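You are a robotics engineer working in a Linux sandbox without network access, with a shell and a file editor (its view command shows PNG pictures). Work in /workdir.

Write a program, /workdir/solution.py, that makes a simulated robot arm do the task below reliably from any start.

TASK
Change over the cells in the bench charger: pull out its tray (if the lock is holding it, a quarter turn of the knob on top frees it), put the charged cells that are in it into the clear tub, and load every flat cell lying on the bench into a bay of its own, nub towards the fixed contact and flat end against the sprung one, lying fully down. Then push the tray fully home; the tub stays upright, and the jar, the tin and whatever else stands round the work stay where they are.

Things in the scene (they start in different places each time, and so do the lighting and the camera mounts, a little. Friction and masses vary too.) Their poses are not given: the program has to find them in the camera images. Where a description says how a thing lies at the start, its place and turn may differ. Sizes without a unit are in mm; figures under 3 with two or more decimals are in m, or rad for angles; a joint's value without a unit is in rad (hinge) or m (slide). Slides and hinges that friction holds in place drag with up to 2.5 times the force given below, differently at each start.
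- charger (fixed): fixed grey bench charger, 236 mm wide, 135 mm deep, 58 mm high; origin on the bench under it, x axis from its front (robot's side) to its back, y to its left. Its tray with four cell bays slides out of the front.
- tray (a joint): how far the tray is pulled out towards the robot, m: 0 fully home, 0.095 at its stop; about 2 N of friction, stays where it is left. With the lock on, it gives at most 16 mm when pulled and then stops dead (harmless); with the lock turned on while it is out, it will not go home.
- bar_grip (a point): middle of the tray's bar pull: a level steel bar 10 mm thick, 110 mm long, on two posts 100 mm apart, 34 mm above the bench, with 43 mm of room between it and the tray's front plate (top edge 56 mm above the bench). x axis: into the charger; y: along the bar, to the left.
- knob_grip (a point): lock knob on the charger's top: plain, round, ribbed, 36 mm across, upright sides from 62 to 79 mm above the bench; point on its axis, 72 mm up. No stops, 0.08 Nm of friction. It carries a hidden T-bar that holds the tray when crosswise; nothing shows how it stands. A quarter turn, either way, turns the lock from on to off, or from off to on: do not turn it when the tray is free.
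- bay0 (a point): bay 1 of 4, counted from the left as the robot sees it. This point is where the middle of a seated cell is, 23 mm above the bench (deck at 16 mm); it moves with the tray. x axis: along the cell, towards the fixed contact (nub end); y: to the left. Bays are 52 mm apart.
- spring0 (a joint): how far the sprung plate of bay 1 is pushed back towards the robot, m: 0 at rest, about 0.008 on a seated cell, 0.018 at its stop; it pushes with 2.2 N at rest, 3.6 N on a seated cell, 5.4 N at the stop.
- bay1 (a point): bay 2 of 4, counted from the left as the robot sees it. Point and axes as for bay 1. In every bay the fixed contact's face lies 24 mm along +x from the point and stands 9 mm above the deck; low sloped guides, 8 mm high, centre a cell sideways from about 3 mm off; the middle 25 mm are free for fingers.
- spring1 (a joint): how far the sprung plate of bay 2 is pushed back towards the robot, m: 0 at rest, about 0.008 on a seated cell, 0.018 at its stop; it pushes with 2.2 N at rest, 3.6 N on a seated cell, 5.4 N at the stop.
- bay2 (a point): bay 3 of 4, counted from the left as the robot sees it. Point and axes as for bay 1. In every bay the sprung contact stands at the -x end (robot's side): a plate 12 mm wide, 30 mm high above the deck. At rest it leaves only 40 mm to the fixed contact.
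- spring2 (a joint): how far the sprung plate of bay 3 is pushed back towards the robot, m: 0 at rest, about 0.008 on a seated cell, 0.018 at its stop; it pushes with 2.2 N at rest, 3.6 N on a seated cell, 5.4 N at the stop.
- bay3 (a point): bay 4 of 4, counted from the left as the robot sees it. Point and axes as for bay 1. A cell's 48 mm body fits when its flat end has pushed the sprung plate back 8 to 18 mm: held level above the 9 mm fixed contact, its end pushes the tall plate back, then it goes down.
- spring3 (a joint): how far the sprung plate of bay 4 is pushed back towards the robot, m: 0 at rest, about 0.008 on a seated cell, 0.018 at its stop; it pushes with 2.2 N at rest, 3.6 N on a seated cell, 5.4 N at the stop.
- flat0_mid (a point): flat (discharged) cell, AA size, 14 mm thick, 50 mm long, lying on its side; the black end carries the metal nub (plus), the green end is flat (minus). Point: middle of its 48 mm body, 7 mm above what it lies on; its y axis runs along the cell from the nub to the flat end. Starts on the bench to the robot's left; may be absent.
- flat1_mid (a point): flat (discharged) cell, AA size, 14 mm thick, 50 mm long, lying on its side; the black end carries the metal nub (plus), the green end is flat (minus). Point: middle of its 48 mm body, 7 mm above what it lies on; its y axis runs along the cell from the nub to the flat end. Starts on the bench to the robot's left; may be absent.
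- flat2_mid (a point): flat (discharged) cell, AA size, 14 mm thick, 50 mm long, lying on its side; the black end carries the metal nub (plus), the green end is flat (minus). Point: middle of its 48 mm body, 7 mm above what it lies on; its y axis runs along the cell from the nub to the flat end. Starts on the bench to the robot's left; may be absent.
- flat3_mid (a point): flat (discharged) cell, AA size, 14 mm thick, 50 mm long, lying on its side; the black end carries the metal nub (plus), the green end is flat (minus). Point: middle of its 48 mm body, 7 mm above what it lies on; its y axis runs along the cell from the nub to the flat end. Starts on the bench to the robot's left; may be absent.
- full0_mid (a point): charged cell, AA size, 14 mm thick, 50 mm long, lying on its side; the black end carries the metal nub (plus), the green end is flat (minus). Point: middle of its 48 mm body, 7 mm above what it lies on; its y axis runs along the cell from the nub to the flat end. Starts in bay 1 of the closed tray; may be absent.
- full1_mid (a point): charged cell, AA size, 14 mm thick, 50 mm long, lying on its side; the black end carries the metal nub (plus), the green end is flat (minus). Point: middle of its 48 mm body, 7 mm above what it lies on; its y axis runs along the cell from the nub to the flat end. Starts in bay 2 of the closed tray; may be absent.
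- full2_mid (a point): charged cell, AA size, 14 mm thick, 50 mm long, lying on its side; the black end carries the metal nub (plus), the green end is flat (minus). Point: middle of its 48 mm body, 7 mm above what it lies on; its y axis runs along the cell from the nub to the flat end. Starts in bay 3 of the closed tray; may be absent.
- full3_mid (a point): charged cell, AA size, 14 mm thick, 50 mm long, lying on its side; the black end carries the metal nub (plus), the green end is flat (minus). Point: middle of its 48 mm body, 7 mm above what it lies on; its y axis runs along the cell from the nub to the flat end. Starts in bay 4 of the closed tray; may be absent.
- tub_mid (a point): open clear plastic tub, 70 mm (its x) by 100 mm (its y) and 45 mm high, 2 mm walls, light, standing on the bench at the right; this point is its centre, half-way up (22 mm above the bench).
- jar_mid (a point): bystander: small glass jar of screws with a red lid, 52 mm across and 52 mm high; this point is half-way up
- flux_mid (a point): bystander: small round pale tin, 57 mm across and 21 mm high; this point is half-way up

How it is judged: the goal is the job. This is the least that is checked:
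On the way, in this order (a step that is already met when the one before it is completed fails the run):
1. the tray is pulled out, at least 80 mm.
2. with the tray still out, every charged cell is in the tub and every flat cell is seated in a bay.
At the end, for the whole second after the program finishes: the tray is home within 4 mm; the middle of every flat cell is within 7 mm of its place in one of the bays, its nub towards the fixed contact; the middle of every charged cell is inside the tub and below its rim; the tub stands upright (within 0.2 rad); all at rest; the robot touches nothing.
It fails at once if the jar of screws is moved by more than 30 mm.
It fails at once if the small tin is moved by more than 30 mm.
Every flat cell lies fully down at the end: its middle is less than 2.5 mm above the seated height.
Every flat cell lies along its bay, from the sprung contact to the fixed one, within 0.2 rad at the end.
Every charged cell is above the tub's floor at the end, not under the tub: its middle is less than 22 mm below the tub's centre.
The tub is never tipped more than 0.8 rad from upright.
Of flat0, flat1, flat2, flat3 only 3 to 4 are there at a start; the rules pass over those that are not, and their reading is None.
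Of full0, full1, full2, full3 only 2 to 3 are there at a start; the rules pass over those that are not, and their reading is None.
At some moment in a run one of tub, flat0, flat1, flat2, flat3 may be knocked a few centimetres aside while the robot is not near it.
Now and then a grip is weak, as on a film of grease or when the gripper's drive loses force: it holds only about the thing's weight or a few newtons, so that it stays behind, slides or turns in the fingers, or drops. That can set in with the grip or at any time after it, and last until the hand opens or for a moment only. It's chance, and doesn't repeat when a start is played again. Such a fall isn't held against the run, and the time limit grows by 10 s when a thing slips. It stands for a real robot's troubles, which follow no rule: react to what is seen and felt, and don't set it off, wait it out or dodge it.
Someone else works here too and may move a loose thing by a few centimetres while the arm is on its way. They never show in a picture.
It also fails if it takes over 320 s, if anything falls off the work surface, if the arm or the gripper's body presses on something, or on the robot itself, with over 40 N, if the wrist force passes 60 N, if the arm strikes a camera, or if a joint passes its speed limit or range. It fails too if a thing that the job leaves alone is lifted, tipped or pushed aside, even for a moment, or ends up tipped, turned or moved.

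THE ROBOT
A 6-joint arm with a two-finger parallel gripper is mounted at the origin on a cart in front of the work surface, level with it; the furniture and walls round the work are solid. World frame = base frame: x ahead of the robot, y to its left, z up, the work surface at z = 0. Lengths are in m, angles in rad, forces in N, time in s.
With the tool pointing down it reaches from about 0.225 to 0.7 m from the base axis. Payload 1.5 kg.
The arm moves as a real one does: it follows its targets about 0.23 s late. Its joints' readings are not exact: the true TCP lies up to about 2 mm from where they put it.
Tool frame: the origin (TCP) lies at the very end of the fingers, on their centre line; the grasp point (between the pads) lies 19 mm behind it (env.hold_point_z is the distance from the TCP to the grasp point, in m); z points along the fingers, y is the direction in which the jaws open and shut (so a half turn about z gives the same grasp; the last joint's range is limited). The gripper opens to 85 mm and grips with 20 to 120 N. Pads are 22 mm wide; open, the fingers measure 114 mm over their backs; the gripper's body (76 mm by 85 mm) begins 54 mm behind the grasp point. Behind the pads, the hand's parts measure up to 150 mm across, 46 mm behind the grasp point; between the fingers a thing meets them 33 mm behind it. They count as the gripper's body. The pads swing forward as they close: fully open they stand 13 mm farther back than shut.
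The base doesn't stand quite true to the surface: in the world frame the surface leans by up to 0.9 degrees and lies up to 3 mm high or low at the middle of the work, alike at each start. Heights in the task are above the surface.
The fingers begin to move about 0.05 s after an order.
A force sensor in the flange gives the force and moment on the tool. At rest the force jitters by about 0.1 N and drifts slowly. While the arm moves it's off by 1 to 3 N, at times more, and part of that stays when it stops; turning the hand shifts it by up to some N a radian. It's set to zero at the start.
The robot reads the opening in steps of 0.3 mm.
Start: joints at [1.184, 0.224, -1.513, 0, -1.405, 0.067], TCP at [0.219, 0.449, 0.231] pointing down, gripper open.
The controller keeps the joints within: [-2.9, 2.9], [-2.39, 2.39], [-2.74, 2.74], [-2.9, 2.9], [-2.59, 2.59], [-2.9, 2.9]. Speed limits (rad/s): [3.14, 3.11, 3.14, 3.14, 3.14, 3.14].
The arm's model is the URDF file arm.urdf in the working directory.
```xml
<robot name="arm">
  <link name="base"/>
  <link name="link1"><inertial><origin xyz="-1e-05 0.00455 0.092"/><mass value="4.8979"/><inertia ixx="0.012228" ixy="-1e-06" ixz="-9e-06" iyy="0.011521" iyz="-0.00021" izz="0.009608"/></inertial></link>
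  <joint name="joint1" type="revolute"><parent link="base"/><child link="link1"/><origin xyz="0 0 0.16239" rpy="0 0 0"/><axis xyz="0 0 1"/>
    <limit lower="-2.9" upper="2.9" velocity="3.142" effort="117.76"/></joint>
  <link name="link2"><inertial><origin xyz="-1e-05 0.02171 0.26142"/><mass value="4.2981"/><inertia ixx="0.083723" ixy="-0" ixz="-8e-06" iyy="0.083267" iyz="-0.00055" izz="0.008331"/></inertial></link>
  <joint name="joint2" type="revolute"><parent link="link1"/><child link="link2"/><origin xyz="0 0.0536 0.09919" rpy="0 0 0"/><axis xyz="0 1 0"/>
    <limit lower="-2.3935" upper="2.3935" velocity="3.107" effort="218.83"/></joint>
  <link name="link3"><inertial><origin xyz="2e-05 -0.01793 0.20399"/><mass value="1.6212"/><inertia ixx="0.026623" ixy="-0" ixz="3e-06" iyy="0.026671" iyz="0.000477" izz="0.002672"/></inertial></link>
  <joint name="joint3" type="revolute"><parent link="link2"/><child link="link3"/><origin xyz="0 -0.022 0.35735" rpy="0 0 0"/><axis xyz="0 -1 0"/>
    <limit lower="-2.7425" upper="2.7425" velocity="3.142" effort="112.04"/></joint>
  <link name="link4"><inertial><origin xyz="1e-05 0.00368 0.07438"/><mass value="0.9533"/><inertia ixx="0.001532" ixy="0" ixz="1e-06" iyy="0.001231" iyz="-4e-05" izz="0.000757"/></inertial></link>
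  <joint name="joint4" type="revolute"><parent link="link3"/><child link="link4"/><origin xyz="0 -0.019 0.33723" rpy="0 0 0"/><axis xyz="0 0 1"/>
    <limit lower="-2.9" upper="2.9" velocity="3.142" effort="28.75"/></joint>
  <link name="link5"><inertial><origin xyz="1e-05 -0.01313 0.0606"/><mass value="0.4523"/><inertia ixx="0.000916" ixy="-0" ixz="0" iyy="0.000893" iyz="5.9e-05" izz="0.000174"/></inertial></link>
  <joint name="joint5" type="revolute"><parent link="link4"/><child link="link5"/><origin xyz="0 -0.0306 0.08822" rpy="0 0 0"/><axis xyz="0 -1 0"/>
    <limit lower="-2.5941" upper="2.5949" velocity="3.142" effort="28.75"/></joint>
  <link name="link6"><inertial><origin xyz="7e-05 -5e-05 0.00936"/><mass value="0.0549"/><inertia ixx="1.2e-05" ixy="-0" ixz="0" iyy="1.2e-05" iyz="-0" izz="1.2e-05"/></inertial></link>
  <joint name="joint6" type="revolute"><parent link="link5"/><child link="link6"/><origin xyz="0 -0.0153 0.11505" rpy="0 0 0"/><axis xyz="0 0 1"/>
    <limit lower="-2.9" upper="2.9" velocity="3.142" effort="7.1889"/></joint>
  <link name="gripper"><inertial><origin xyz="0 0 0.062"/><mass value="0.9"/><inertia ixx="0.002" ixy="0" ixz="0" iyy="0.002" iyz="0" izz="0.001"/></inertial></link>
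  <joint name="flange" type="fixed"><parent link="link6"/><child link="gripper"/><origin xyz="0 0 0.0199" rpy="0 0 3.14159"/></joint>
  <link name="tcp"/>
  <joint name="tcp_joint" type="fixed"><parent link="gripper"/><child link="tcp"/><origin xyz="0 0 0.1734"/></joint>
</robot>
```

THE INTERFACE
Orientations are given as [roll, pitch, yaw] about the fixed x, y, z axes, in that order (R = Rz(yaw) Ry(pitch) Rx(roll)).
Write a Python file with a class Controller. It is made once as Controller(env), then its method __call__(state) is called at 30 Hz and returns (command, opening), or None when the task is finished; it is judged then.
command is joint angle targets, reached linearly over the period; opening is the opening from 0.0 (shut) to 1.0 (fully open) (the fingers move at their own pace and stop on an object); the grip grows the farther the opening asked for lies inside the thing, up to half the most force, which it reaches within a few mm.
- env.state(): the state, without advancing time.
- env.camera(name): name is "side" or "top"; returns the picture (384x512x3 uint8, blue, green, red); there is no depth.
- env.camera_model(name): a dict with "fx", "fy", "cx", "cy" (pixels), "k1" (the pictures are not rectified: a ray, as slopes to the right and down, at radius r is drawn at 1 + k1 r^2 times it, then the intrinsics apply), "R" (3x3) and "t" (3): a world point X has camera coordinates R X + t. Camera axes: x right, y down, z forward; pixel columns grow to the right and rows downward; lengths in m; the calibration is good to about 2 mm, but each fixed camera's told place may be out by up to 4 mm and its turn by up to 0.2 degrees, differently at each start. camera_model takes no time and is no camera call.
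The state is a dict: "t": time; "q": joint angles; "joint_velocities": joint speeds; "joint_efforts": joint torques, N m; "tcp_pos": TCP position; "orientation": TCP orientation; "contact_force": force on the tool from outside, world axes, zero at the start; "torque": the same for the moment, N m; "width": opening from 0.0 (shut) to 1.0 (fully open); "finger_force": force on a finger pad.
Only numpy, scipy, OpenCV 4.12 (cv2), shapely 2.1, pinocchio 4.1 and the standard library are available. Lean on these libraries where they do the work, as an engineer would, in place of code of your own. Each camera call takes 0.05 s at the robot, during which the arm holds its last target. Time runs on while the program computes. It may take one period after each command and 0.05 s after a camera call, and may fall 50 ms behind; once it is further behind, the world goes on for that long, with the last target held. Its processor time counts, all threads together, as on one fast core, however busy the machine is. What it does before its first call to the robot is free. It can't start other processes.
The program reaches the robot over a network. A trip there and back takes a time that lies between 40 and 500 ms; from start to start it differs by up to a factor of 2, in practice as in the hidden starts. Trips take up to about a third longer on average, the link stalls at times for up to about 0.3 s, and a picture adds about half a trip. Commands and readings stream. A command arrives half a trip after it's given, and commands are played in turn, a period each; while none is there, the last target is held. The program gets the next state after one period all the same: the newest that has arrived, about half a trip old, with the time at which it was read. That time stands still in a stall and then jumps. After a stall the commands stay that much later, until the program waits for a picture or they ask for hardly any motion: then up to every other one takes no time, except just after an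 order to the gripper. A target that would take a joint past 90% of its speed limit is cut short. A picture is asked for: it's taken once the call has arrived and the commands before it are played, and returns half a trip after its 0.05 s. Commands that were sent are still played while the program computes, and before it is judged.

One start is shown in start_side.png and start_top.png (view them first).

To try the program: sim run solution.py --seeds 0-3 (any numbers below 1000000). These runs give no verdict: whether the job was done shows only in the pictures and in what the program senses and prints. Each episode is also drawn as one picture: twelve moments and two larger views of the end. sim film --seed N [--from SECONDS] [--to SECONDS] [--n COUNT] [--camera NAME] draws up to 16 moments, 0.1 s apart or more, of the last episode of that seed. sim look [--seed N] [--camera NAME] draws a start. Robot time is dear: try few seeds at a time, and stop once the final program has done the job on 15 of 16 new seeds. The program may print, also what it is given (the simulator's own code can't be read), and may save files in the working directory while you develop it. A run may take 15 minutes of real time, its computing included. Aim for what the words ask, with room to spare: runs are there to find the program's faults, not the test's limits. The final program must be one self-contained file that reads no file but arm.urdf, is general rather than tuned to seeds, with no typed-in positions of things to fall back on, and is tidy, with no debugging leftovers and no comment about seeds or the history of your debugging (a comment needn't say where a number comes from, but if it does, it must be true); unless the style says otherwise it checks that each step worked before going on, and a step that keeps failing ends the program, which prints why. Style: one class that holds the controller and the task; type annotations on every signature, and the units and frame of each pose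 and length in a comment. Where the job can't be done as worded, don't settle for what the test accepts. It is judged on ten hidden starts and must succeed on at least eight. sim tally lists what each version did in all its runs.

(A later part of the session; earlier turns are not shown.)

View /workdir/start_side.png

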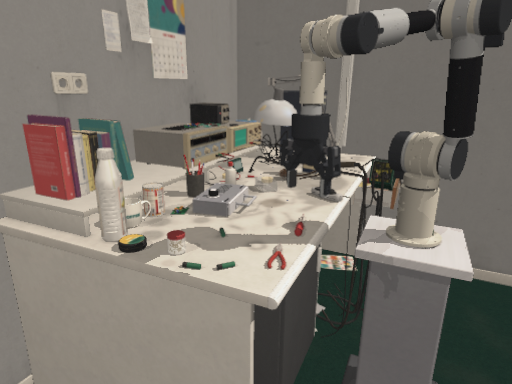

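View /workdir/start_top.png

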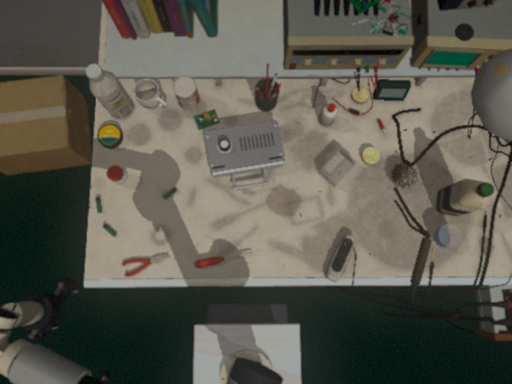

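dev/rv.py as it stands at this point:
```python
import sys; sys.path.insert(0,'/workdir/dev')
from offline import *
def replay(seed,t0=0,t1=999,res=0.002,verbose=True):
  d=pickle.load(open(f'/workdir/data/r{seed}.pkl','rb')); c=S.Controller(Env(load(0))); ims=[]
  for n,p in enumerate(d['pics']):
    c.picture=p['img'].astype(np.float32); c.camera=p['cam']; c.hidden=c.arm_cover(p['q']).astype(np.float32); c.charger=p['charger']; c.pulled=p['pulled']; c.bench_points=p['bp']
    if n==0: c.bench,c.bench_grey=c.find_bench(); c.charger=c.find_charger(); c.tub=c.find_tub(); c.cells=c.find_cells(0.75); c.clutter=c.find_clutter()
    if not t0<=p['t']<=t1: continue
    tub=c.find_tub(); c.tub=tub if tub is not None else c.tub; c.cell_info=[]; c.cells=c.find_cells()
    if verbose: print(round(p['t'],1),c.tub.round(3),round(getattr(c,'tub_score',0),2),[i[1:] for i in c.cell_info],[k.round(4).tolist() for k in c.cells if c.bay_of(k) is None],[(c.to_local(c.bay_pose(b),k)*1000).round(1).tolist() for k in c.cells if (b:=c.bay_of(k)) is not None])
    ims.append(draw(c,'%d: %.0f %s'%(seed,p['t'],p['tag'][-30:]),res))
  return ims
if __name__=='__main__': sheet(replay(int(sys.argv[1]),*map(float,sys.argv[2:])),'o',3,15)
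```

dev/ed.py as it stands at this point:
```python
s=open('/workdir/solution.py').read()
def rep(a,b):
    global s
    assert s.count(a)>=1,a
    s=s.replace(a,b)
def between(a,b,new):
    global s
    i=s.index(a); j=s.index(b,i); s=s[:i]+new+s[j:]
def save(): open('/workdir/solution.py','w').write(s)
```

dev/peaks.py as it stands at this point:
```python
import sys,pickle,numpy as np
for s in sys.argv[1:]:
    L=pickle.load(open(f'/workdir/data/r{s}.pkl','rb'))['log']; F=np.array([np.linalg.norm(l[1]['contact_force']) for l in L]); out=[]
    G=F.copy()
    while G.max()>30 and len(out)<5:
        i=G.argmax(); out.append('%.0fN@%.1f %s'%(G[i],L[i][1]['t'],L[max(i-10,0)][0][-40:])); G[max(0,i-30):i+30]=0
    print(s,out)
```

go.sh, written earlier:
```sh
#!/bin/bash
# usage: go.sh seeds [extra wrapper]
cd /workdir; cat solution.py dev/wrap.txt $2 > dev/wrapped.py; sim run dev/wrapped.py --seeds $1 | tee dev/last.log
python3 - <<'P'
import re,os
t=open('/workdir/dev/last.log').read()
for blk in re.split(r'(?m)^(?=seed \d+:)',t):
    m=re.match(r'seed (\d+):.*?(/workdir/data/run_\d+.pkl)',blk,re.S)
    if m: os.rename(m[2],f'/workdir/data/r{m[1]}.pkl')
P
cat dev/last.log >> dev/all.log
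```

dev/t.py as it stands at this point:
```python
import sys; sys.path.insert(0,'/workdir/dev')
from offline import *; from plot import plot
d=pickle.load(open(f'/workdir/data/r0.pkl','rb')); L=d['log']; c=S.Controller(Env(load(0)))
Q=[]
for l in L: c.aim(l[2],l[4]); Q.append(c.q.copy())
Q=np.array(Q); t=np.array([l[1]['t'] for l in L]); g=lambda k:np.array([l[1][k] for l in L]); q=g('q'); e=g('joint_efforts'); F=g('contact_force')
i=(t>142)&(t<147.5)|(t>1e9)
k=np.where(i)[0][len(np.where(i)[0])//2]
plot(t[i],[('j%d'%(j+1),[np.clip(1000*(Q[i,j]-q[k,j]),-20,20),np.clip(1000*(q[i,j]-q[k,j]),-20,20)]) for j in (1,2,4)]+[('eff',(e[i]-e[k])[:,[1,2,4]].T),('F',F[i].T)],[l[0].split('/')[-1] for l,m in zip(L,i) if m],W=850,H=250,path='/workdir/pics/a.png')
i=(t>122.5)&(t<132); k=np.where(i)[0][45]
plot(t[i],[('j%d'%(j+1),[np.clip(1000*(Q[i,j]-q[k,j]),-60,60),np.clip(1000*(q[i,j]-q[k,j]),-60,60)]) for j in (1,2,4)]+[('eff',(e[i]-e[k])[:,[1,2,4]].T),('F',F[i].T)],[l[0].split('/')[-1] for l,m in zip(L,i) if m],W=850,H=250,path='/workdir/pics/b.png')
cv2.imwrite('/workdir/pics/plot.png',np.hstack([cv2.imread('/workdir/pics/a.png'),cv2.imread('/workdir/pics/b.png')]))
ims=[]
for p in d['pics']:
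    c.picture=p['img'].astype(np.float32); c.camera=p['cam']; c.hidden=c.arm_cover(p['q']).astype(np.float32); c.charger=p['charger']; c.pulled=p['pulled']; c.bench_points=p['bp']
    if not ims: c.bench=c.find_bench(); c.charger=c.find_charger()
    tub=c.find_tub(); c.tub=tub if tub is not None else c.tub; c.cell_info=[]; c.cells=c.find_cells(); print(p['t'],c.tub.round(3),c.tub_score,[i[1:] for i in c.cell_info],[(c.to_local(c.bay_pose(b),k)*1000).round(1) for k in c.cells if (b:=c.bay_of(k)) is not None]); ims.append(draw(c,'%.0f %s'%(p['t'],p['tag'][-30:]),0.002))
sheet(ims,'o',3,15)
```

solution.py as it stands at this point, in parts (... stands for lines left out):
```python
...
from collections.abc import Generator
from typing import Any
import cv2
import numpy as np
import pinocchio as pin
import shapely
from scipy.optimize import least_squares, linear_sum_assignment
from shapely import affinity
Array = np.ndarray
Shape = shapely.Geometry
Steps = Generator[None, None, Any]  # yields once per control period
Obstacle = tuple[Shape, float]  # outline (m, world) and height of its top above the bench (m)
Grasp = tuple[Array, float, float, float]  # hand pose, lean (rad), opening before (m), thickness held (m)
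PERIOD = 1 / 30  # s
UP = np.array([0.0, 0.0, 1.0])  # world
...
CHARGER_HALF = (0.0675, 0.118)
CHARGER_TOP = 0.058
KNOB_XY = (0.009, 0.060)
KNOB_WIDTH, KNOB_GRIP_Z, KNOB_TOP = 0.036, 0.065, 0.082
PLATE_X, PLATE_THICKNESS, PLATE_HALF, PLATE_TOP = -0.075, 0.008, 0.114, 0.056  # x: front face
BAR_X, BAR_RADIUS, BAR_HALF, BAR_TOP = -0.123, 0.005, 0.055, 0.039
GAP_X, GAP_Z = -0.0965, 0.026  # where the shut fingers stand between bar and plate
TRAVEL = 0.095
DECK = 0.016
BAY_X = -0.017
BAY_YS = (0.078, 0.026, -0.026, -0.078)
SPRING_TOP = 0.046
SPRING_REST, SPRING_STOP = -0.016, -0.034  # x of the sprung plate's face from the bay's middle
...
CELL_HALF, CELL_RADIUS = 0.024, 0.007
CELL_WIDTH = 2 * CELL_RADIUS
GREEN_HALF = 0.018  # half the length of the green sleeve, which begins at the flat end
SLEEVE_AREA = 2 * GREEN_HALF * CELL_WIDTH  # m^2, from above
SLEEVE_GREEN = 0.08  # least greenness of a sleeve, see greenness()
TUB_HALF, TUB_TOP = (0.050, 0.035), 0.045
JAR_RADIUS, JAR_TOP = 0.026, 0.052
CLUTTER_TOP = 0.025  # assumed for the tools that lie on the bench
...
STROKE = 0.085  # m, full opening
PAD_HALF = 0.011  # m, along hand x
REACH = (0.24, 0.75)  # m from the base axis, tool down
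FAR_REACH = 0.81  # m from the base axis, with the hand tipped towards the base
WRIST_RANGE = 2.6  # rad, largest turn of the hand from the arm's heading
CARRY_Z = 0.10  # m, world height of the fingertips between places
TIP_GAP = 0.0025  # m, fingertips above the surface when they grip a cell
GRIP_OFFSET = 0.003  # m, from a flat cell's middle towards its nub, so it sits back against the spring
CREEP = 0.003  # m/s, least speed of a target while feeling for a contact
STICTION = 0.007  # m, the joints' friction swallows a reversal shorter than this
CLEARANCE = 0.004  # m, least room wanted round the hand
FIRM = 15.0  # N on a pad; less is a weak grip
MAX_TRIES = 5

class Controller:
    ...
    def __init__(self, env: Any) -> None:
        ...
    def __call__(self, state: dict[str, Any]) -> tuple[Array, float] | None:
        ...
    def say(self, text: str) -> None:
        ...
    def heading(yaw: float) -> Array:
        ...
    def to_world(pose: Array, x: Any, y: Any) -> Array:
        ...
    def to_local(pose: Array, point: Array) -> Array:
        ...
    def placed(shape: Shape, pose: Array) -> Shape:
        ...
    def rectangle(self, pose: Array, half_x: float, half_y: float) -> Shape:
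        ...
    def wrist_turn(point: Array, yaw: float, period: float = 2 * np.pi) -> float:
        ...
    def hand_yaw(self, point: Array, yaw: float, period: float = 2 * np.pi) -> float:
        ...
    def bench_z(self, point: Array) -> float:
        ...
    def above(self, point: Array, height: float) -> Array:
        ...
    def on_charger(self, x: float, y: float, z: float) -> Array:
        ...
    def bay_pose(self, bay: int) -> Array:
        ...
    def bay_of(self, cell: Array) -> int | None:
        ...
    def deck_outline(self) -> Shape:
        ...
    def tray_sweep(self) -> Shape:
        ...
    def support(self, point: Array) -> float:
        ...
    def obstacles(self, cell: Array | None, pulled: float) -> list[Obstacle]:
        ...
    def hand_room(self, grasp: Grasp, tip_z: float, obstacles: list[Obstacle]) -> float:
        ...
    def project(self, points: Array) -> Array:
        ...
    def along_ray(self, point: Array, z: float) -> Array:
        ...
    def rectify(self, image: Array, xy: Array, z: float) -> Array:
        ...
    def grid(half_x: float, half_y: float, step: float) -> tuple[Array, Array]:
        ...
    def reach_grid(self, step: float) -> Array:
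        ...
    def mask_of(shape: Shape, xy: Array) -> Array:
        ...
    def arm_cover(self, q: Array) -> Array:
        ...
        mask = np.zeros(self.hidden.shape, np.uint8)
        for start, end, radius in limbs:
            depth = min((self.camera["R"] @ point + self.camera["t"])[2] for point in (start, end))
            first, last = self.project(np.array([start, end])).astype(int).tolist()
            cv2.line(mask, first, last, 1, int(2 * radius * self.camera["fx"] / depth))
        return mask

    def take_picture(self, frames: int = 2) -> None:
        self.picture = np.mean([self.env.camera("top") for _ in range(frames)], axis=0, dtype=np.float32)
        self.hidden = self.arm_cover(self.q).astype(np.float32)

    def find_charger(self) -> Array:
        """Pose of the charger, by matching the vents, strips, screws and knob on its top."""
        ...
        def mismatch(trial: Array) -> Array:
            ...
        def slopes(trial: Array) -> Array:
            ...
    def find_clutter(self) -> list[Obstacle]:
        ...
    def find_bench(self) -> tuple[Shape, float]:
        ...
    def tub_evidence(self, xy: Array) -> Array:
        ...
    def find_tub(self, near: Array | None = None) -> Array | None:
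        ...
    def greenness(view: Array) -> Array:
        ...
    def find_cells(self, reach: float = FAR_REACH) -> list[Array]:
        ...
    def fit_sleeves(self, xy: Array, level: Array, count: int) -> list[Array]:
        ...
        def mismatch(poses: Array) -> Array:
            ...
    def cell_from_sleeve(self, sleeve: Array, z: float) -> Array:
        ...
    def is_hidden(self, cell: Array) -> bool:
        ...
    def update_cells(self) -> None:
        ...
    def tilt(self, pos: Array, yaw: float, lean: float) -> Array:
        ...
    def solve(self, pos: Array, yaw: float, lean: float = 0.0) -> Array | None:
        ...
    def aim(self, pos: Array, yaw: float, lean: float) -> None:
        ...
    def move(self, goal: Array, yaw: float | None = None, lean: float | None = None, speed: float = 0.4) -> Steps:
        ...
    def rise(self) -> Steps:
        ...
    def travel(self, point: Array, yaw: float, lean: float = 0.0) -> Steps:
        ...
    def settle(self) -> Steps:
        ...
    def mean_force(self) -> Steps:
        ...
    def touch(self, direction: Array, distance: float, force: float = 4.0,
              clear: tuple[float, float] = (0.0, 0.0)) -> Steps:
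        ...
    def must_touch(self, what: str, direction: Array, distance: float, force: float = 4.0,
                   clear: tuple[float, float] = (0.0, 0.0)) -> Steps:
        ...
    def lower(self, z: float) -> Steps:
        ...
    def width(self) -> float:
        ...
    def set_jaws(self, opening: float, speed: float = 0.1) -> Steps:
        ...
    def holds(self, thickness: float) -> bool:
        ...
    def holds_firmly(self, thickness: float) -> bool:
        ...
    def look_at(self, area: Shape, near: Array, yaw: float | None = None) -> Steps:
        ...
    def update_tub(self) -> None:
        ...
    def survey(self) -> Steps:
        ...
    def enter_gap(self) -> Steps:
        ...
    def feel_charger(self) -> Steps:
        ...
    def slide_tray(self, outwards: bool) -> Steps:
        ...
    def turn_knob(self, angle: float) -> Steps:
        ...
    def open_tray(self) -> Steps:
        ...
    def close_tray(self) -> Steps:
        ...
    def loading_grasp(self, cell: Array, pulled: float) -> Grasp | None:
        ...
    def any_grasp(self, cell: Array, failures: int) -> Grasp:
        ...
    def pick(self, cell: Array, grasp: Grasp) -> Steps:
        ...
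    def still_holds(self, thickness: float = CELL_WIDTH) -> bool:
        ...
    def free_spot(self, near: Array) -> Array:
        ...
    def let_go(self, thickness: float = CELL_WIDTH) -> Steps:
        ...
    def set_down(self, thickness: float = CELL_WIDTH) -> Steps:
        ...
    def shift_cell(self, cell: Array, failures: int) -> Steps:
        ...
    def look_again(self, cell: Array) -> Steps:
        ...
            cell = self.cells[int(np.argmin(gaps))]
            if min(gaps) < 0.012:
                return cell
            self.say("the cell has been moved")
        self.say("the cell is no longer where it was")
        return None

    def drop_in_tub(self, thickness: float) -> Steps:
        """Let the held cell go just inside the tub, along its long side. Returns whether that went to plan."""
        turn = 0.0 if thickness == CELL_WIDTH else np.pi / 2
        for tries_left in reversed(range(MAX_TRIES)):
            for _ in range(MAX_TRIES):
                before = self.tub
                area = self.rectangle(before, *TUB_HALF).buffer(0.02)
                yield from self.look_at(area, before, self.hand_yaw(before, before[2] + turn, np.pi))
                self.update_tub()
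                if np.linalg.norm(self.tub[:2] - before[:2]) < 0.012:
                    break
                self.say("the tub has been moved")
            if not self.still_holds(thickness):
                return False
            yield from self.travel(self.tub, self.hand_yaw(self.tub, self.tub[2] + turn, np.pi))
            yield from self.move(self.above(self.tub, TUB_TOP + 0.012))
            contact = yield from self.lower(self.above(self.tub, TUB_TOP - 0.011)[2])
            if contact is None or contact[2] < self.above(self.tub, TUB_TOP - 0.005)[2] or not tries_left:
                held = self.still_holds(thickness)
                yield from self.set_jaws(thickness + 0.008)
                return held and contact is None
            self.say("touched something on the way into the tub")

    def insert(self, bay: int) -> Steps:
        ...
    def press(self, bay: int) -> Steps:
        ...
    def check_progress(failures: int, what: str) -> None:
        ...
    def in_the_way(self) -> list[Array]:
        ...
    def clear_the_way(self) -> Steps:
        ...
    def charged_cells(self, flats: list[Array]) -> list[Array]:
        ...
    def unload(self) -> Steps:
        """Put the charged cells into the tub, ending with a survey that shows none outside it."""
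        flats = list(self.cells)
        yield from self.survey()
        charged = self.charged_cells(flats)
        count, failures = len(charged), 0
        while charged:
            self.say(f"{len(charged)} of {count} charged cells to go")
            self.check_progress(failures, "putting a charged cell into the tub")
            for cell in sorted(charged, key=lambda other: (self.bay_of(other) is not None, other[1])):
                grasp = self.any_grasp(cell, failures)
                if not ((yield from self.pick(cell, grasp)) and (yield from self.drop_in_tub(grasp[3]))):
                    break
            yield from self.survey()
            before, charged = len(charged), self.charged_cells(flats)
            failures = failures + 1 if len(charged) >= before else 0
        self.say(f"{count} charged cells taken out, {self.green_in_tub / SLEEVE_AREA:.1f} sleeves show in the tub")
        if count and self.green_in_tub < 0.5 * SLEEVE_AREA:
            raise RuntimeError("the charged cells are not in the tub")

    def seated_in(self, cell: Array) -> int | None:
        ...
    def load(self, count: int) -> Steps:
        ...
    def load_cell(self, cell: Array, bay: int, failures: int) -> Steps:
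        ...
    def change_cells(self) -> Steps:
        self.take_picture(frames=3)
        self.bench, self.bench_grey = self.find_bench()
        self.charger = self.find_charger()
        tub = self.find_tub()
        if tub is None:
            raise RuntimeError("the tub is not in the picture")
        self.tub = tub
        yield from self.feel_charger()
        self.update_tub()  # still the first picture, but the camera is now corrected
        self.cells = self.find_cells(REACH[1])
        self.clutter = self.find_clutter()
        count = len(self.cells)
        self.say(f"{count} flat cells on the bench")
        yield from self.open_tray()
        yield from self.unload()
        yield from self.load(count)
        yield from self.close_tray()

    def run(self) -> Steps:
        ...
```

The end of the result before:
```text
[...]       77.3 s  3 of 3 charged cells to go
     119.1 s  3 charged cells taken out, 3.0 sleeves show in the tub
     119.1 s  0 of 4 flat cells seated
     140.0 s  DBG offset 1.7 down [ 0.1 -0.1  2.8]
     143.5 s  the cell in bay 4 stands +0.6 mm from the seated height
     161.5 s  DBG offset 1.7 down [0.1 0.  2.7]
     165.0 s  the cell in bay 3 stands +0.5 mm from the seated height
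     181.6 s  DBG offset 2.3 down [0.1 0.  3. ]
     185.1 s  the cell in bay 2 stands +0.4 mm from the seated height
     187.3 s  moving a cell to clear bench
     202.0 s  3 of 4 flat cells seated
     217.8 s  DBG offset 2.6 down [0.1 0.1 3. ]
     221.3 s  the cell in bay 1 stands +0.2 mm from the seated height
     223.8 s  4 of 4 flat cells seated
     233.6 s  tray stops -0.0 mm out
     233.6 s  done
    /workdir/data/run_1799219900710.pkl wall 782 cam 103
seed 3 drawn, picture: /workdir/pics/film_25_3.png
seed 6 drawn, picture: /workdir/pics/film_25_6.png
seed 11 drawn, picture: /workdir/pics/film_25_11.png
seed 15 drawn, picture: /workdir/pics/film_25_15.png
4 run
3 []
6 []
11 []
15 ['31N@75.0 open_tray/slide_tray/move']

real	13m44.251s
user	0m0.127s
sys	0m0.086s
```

```bash
cd /workdir; cat > dev/t.py <<'E'
import sys; sys.path.insert(0,'/workdir/dev')
from rv import *
ims=replay(6,0,54)+replay(11,0,52)
sheet(ims,'o',3,15); sheet(replay(15,verbose=False),'e',3,21)
E
python3 dev/t.py
```

View /workdir/pics/o0.png

View /workdir/pics/e0.png

```text
0.0 [ 0.478 -0.237  0.524] 0.85 [(0.95, 0.76, 0.29), (0.9, 0.73, 0.29), (0.89, 0.73, 0.28), (0.86, 0.72, 0.28)] [[0.3992, 0.3228, 1.7776], [0.4689, 0.3995, 5.5064], [0.5367, 0.3398, 6.1222], [0.5969, 0.2297, 6.238]] []
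14.7 [ 0.475 -0.234  0.524] 0.85 [(0.92, 0.74, 0.29), (0.88, 0.73, 0.29), (0.87, 0.73, 0.3), (0.83, 0.7, 0.29)] [[0.3957, 0.3253, 1.7799], [0.4653, 0.4019, 5.502], [0.5333, 0.3422, 6.1129], [0.5935, 0.2323, 6.238]] []
24.8 [ 0.439 -0.24   0.611] 0.81 [(0.92, 0.75, 0.29), (0.87, 0.73, 0.29), (0.87, 0.73, 0.29), (1.0, 0.87, 0.29), (1.02, 0.88, 0.27), (0.86, 0.71, 0.28)] [[0.3957, 0.3253, 1.7785], [0.4653, 0.402, 5.5042], [0.5333, 0.3423, 6.1143], [0.5935, 0.2322, 6.237]] [[0.6, 0.3], [0.8, 0.6]]
33.5 [ 0.439 -0.24   0.611] 0.82 [(0.94, 0.77, 0.29), (0.89, 0.74, 0.29), (0.9, 0.73, 0.3), (1.02, 0.89, 0.28), (0.85, 0.71, 0.3)] [[0.3957, 0.3254, 1.7753], [0.4654, 0.4019, 5.5057], [0.5333, 0.3422, 6.1102], [0.5934, 0.2323, 6.2379]] [[0.9, 0.6]]
45.9 [ 0.439 -0.24   0.611] 0.79 [(0.93, 0.74, 0.29), (0.83, 0.71, 0.29), (0.87, 0.72, 0.29), (0.81, 0.69, 0.29)] [[0.3957, 0.3253, 1.7811], [0.4654, 0.4019, 5.5023], [0.5333, 0.3422, 6.1139], [0.5935, 0.2322, 6.233]] []
52.8 [ 0.439 -0.24   0.611] 0.77 [(0.92, 0.76, 0.29), (0.91, 0.75, 0.29), (0.9, 0.74, 0.3), (0.85, 0.7, 0.28)] [[0.3957, 0.3253, 1.7823], [0.4653, 0.4019, 5.5033], [0.5332, 0.3423, 6.115], [0.5936, 0.2323, 6.2403]] []
0.0 [ 0.445 -0.225  1.134] 0.86 [(0.88, 0.68, 0.37), (0.98, 0.75, 0.36), (0.87, 0.7, 0.35)] [[0.3694, 0.4123, 5.2808], [0.5867, 0.1354, 0.8606], [0.625, 0.2312, 5.3041]] []
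14.8 [ 0.448 -0.225  1.134] 0.83 [(0.87, 0.68, 0.37), (0.96, 0.74, 0.36), (0.89, 0.69, 0.37)] [[0.3735, 0.4137, 5.2756], [0.5908, 0.137, 0.8644], [0.6291, 0.2329, 5.3024]] []
23.1 [ 0.418 -0.228  1.745] 0.78 [(0.89, 0.69, 0.38), (1.27, 1.0, 0.36), (1.27, 1.0, 0.37), (0.98, 0.75, 0.36), (0.89, 0.69, 0.36)] [[0.3735, 0.4138, 5.2809], [0.5909, 0.1371, 0.8605], [0.6291, 0.2328, 5.3056]] [[0.8, 0.9], [0.9, 0.8]]
31.2 [ 0.418 -0.228  1.745] 0.77 [(0.87, 0.68, 0.38), (0.96, 0.75, 0.35), (0.87, 0.69, 0.36)] [[0.3735, 0.4138, 5.2836], [0.5908, 0.137, 0.8587], [0.6791, 0.2485, 5.3095]] []
44.7 [ 0.418 -0.228  1.745] 0.74 [(0.89, 0.68, 0.37), (0.97, 0.75, 0.36), (0.87, 0.69, 0.36)] [[0.3734, 0.4137, 5.2801], [0.5908, 0.137, 0.8608], [0.679, 0.2486, 5.3072]] []
51.6 [ 0.418 -0.228  1.745] 0.74 [(0.87, 0.68, 0.36), (0.98, 0.76, 0.36), (0.88, 0.69, 0.36)] [[0.3735, 0.4138, 5.2827], [0.5909, 0.1371, 0.8615], [0.6791, 0.2485, 5.3094]] []
```

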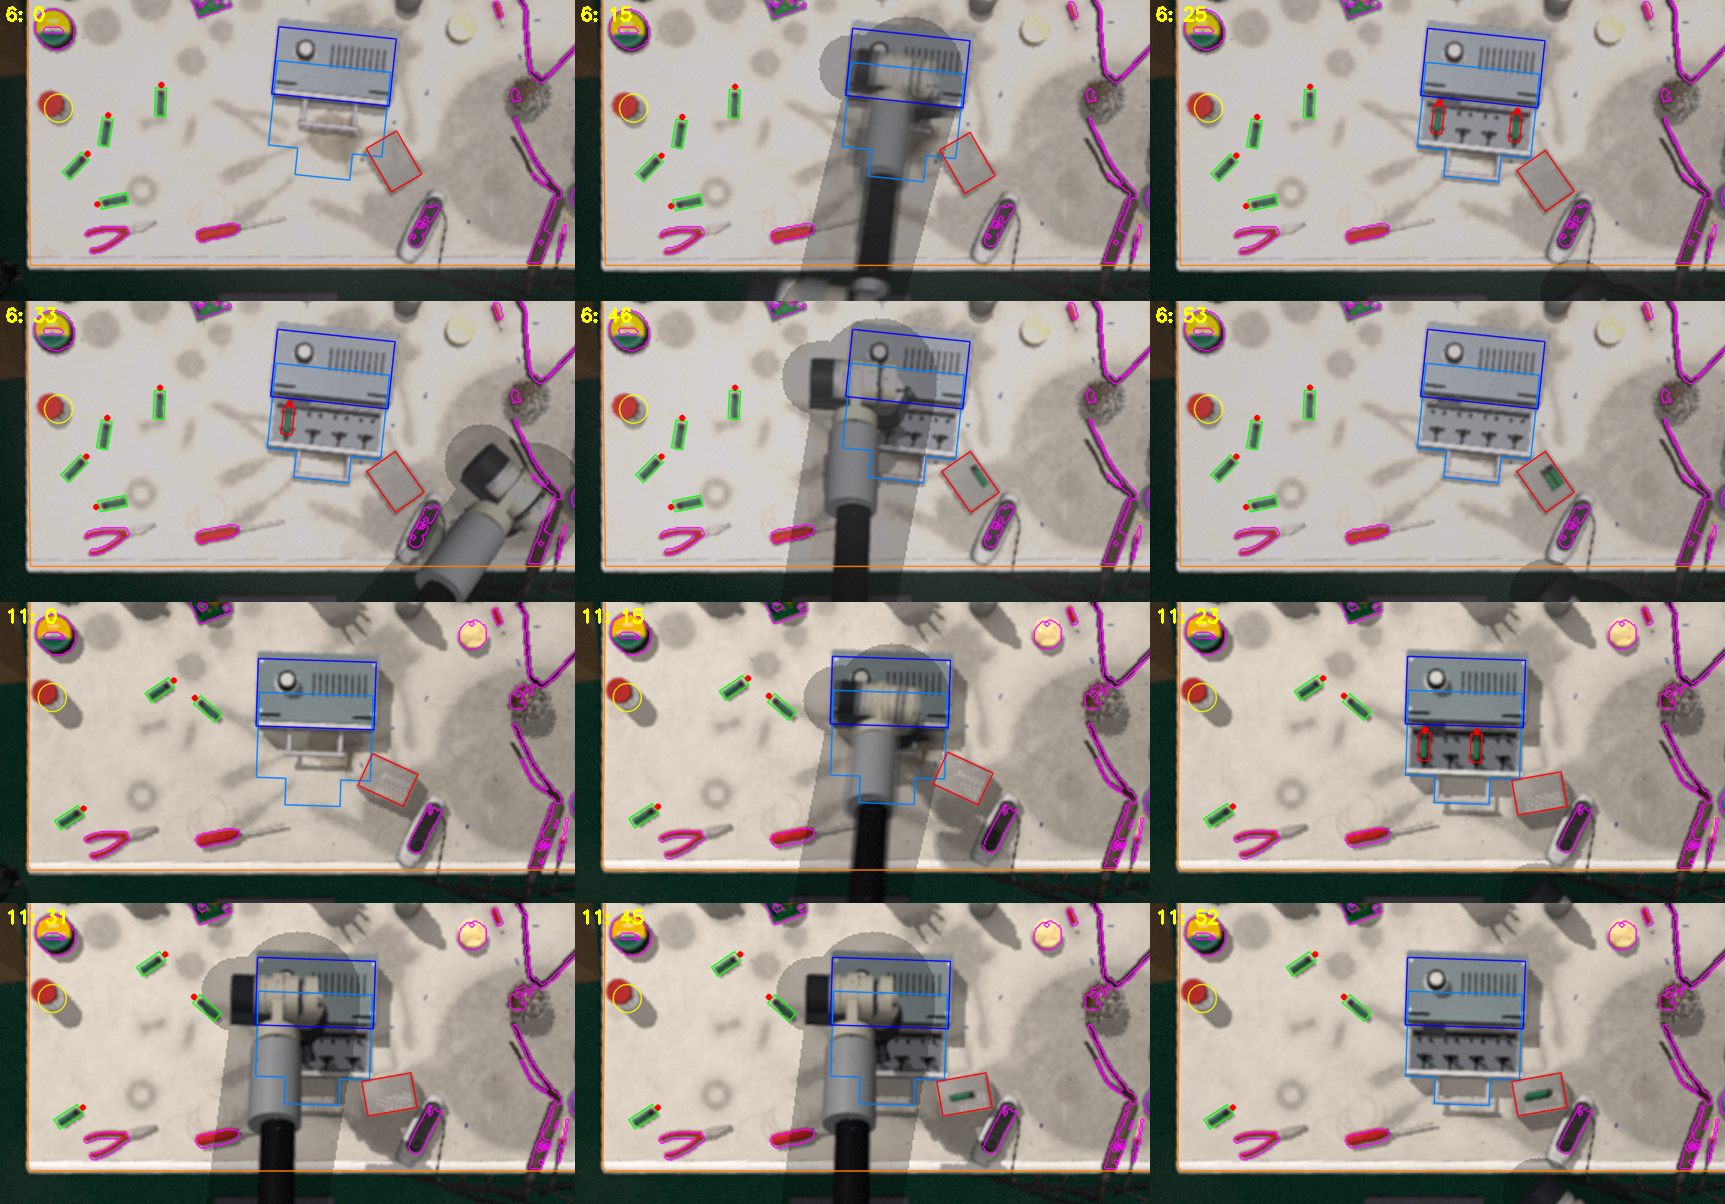

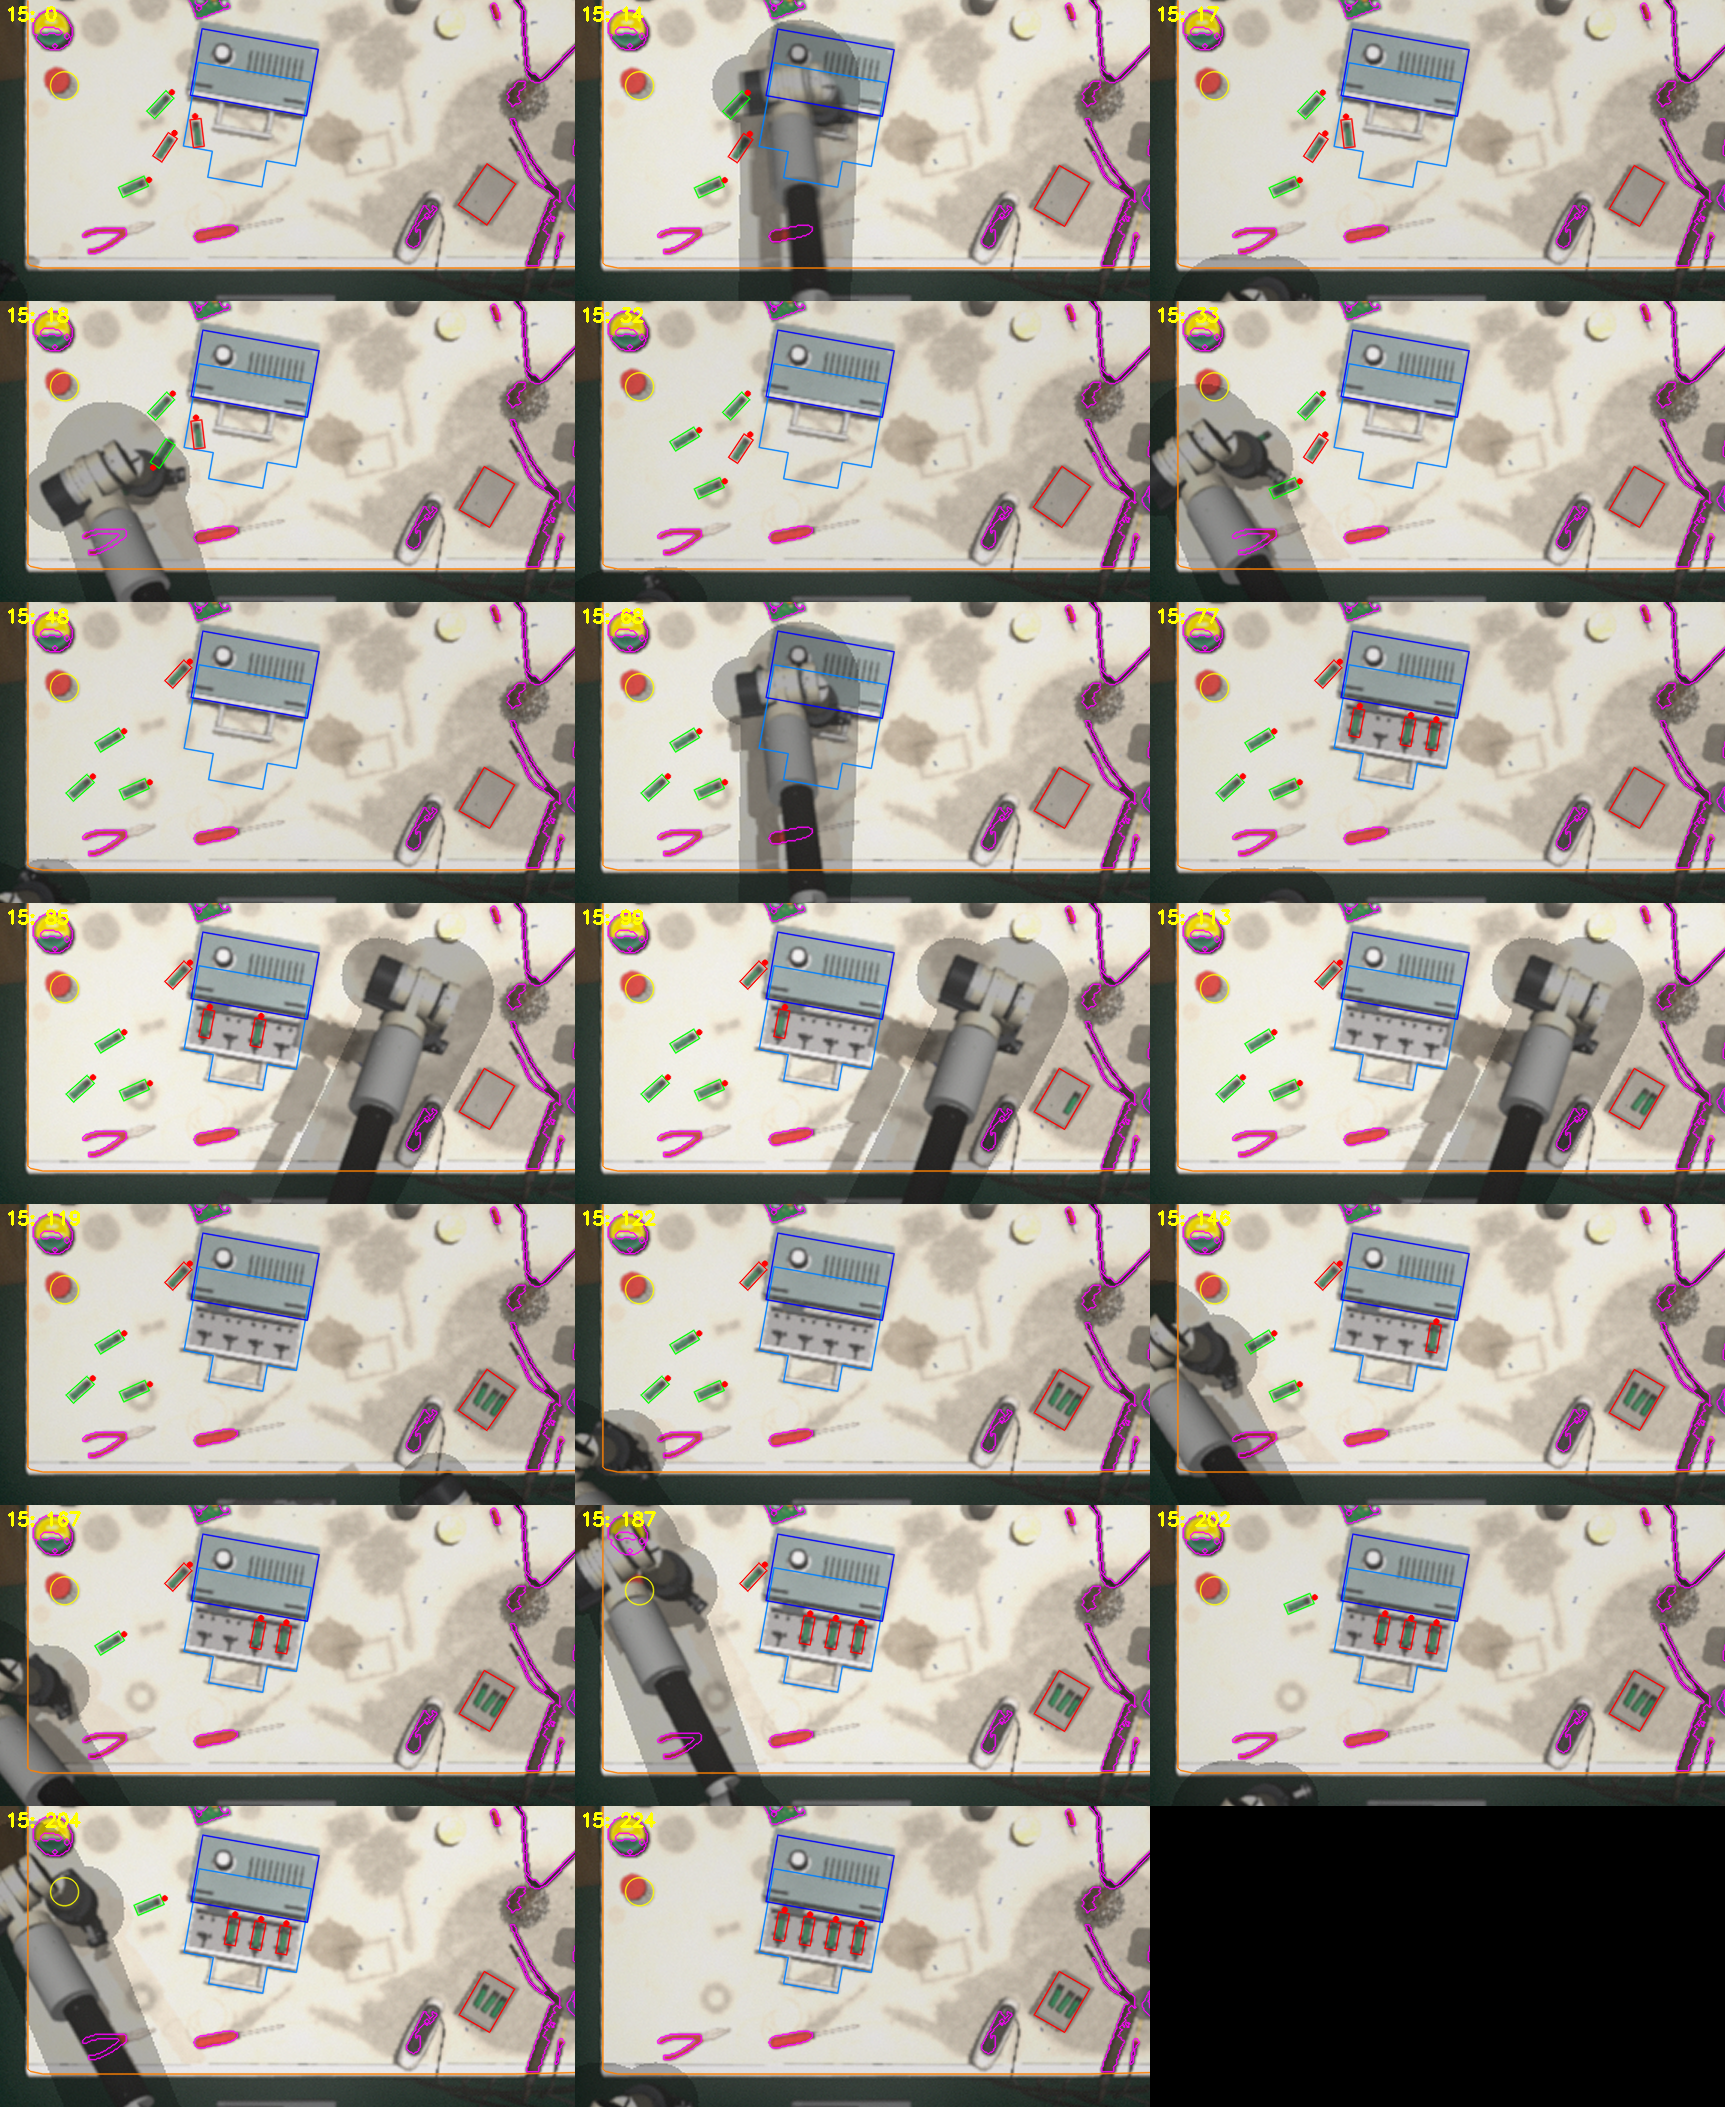

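```bash
cd /workdir; python3 - <<'E'
import sys; sys.path.insert(0,'/workdir/dev')
from ed import *
rep("GRIP_OFFSET = 0.003 ","GRIP_OFFSET = 0.004 ")
rep("frames: int = 2)","frames: int = 1)")
rep("self.take_picture(frames=3)","self.take_picture(frames=2)")
rep('''    def drop_in_tub(self, thickness: float) -> Steps:
        """Let the held cell go just inside the tub, along its long side. Returns whether that went to plan."""''','''    def drop_in_tub(self, thickness: float, aside: float) -> Steps:
        """Let the cell held across thickness (m) go just inside the tub, aside (m, tub frame) of its long axis.

        Returns whether that went to plan.
        """''')
rep('''            yield from self.travel(self.tub, self.hand_yaw(self.tub, self.tub[2] + turn, np.pi))
            yield from self.move(self.above(self.tub, TUB_TOP + 0.012))''','''            spot = self.to_world(self.tub, 0.0, aside)
            yield from self.travel(spot, self.hand_yaw(spot, self.tub[2] + turn, np.pi))
            yield from self.move(self.above(spot, TUB_TOP + 0.010))''')
rep('''            for cell in sorted(charged, key=lambda other: (self.bay_of(other) is not None, other[1])):
                grasp = self.any_grasp(cell, failures)
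                if not ((yield from self.pick(cell, grasp)) and (yield from self.drop_in_tub(grasp[3]))):''','''            charged.sort(key=lambda other: (self.bay_of(other) is not None, other[1]))
            for number, cell in enumerate(charged, count - len(charged)):
                grasp = self.any_grasp(cell, failures)
                aside = 0.004 * (-1)**number  # so that it rolls off the one before
                if not ((yield from self.pick(cell, grasp)) and (yield from self.drop_in_tub(grasp[3], aside))):''')
save()
E
sed -i 's/def take_picture(s, frames=2)/def take_picture(s, frames=1)/' dev/wrap.txt
cat > dev/faults.txt <<'E'
_W=Controller
class Controller(_W):
    def __init__(s,env):
        super().__init__(env); s.seed=None
        for k in range(16):
            if np.allclose(_pk.load(open(f'/workdir/data/s{k}.pkl','rb'))['mt']['t'],s.cam0['t']): s.seed=k
        loc=lambda: s.to_local(s.charger,s.state['tcp_pos'])
        hi=lambda: s.state['tcp_pos'][2]>0.09
        s.plan={3:[('drop_in_tub',lambda: s.state['tcp_pos'][2]>0.075),('insert',lambda: hi() and loc()[1]<0.06)],
                6:[('drop_in_tub',lambda: hi() and loc()[1]<-0.14),('insert',lambda: hi() and loc()[1]<0.2),('insert',lambda: s.state['tcp_pos'][2]<0.04 and loc()[0]<-0.1)],
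                11:[('insert',lambda: loc()[1]<0 and s.state['tcp_pos'][2]<0.07),('insert',lambda: hi() and loc()[1]<0.0)]}.get(s.seed,[])
        s.drop=0
    def __call__(s,st):
        r=super().__call__(st)
        if r is None: return r
        if s.plan and not s.drop and s.holds(CELL_WIDTH) and st['finger_force']>5 and s.plan[0][0] in s.tag() and s.plan[0][1]():
            s.plan.pop(0); s.drop=12; s.say('INJECT drop '+s.tag())
        if s.drop: s.drop-=1; return r[0],0.022/STROKE
        return r
    def load(s,count):
        if s.seed in (3,6,11):   # only the first two flat cells
            s.n=0
        yield from _W.load(s,count)
    def press(s,bay):
        r=yield from _W.press(s,bay)
        if r and not s.plan: yield from s.survey(); raise RuntimeError('TEST over')
        return r
    def unload(s):
        if s.seed!=0: yield from _W.unload(s); return
        for kind in ('wall','far'):
            yield from s.survey(); c=min(s.cells,key=lambda k:k[1])
            yield from s.pick(c,s.loading_grasp(c,s.pulled))
            if kind=='wall':
                p=s.on_charger(-0.02,0.118+0.055,0.03); yield from s.travel(p,s.charger[2]); yield from s.move(p); yield from s.let_go()
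                p=s.on_charger(-0.02,0.118+0.085,0.003); yield from s.rise(); s.opening=0.0; yield from s.travel(p,s.charger[2]+np.pi/2); yield from s.move(p)
                yield from s.touch(-s.heading(s.charger[2]+np.pi/2),0.06,4.0,(0,0.05)); yield from s.move(p)
            else:
                p=s.above(np.array([0.725,0.30]),0.035); yield from s.travel(p,1.2); yield from s.move(p); yield from s.let_go()
            for f in range(3):
                yield from s.survey(); bad=[k for k in s.cells if s.loading_grasp(k,s.pulled) is None]; print(kind,[(k.round(3),s.to_local(s.charger,k).round(4),s.any_grasp(k,f)) for k in bad])
                if not bad: break
                yield from s.shift_cell(bad[0],f)
        raise RuntimeError('TEST over')
E
time dev/go.sh 0,3,6,11 dev/faults.txt; python3 dev/peaks.py 0 3 6 11
```

```text
seed 0: ran (23.94 s, 0.42 s of it while the program computed)
  peaks (forces smoothed over 0.04 s; joint_speed as a share of its limit): {'wrist_N': 23.56, 'joint_speed': 0.3}
  printed:
      13.7 s  charger felt [-4.8  1.  -1.9] mm from where it was seen
      13.7 s  4 flat cells on the bench
      20.1 s  tray stops 95.2 mm out
    Traceback (most recent call last):
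      File "/workdir/dev/wrapped.py", line 1134, in __call__
        try: r=super().__call__(st)
               ~~~~~~~~~~~~~~~~^^^^
      File "/workdir/dev/wrapped.py", line 108, in __call__
        next(self.job)
        ~~~~^^^^^^^^^^
      File "/workdir/dev/wrapped.py", line 1111, in run
        yield from self.change_cells()
      File "/workdir/dev/wrapped.py", line 1105, in change_cells
        yield from self.unload()
      File "/workdir/dev/wrapped.py", line 1173, in unload
        yield from s.pick(c,s.loading_grasp(c,s.pulled))
      File "/workdir/dev/wrapped.py", line 822, in pick
        pose, lean, opening, thickness = grasp
        ^^^^^^^^^^^^^^^^^^^^^^^^^^^^^^
    TypeError: cannot unpack non-iterable NoneType object
    
    /workdir/data/run_1799220101181.pkl wall 71 cam 8
seed 3: ran (128.77 s, 0.47 s of it while the program computed)
  peaks (forces smoothed over 0.04 s; joint_speed as a share of its limit): {'wrist_N': 19.04, 'joint_speed': 0.55}; upsets: ['flat0 was moved 25 mm at 1.7 s', 'flat2 knocked at 35.6 s']
  printed:
      14.2 s  charger felt [-2.2  3.4 -1.9] mm from where it was seen
      14.2 s  3 flat cells on the bench
      20.1 s  tray stops 95.2 mm out
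      22.5 s  2 of 2 charged cells to go
      28.9 s  INJECT drop unload/unload/drop_in_tub/look_at/travel/move
      32.0 s  the cell slipped out of the fingers
      34.0 s  2 of 2 charged cells to go
      66.4 s  2 charged cells taken out, 2.4 sleeves show in the tub
      66.4 s  0 of 3 flat cells seated
      79.2 s  INJECT drop load/load/load_cell/insert/travel/move
      80.0 s  the cell slipped out of the fingers
      82.4 s  0 of 3 flat cells seated
      82.4 s  moving a cell to clear bench
      98.8 s  0 of 3 flat cells seated
     120.5 s  DBG offset 4.9 down [ 0.1 -0.2  2.6]
     123.8 s  the cell in bay 4 stands +0.5 mm from the seated height
     127.2 s  stopped: TEST over
    /workdir/data/run_1799220418492.pkl wall 389 cam 22
seed 6: ran (86.66 s, 0.4 s of it while the program computed)
  peaks (forces smoothed over 0.04 s; joint_speed as a share of its limit): {'wrist_N': 24.93, 'joint_speed': 0.56}; upsets: ['tub knocked at 23.1 s']
  printed:
      14.3 s  charger felt [-3.4  2.5 -1.8] mm from where it was seen
      14.3 s  4 flat cells on the bench
      21.5 s  tray stops 95.2 mm out
      24.0 s  2 of 2 charged cells to go
      29.8 s  the cell slipped out of the fingers
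      33.0 s  2 of 2 charged cells to go
      40.9 s  INJECT drop unload/unload/drop_in_tub/look_at/travel/move
      42.1 s  the cell slipped out of the fingers
      43.9 s  2 of 2 charged cells to go
      71.4 s  2 charged cells taken out, 2.0 sleeves show in the tub
      71.4 s  0 of 4 flat cells seated
      83.6 s  INJECT drop load/load/load_cell/insert/travel/move
      84.8 s  the cell slipped out of the fingers
      84.8 s  stopped: found no place for the arm from which the camera sees the work
    /workdir/data/run_1799220306003.pkl wall 276 cam 23
seed 11: ran (155.97 s, 0.44 s of it while the program computed)
  peaks (forces smoothed over 0.04 s; joint_speed as a share of its limit): {'wrist_N': 27.4, 'joint_speed': 0.56}; upsets: ['flat1 knocked at 24.8 s']
  printed:
      15.0 s  charger felt [ 4.1  1.6 -1.7] mm from where it was seen
      15.0 s  3 flat cells on the bench
      20.9 s  tray stops 95.2 mm out
      23.2 s  2 of 2 charged cells to go
      28.9 s  the cell slipped out of the fingers
      31.3 s  2 of 2 charged cells to go
      59.4 s  2 charged cells taken out, 2.2 sleeves show in the tub
      59.4 s  0 of 3 flat cells seated
      69.1 s  the grip has gone weak: putting the cell back
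      74.1 s  0 of 3 flat cells seated
      84.5 s  INJECT drop load/load/load_cell/insert/lower/touch/settle
      85.9 s  the cell is not level in the fingers
      87.9 s  the cell slipped out of the fingers
      89.7 s  0 of 3 flat cells seated
      89.7 s  moving a cell to clear bench
     105.8 s  0 of 3 flat cells seated
     107.5 s  moving a cell to clear bench
     122.0 s  0 of 3 flat cells seated
     123.7 s  moving a cell to clear bench
     136.7 s  0 of 3 flat cells seated
     138.3 s  moving a cell to clear bench
     154.4 s  0 of 3 flat cells seated
     154.4 s  stopped: loading a flat cell keeps failing
    /workdir/data/run_1799220546403.pkl wall 517 cam 32
seed 0 drawn, picture: /workdir/pics/film_29_0.png
seed 3 drawn, picture: /workdir/pics/film_29_3.png
seed 6 drawn, picture: /workdir/pics/film_29_6.png
seed 11 drawn, picture: /workdir/pics/film_29_11.png
4 run
0 ['33N@20.0 open_tray/slide_tray/must_touch/touch']
3 []
6 []
11 ['33N@71.6 load/load/load_cell/let_go/touch']

real	9m12.058s
user	0m0.145s
sys	0m0.091s
```

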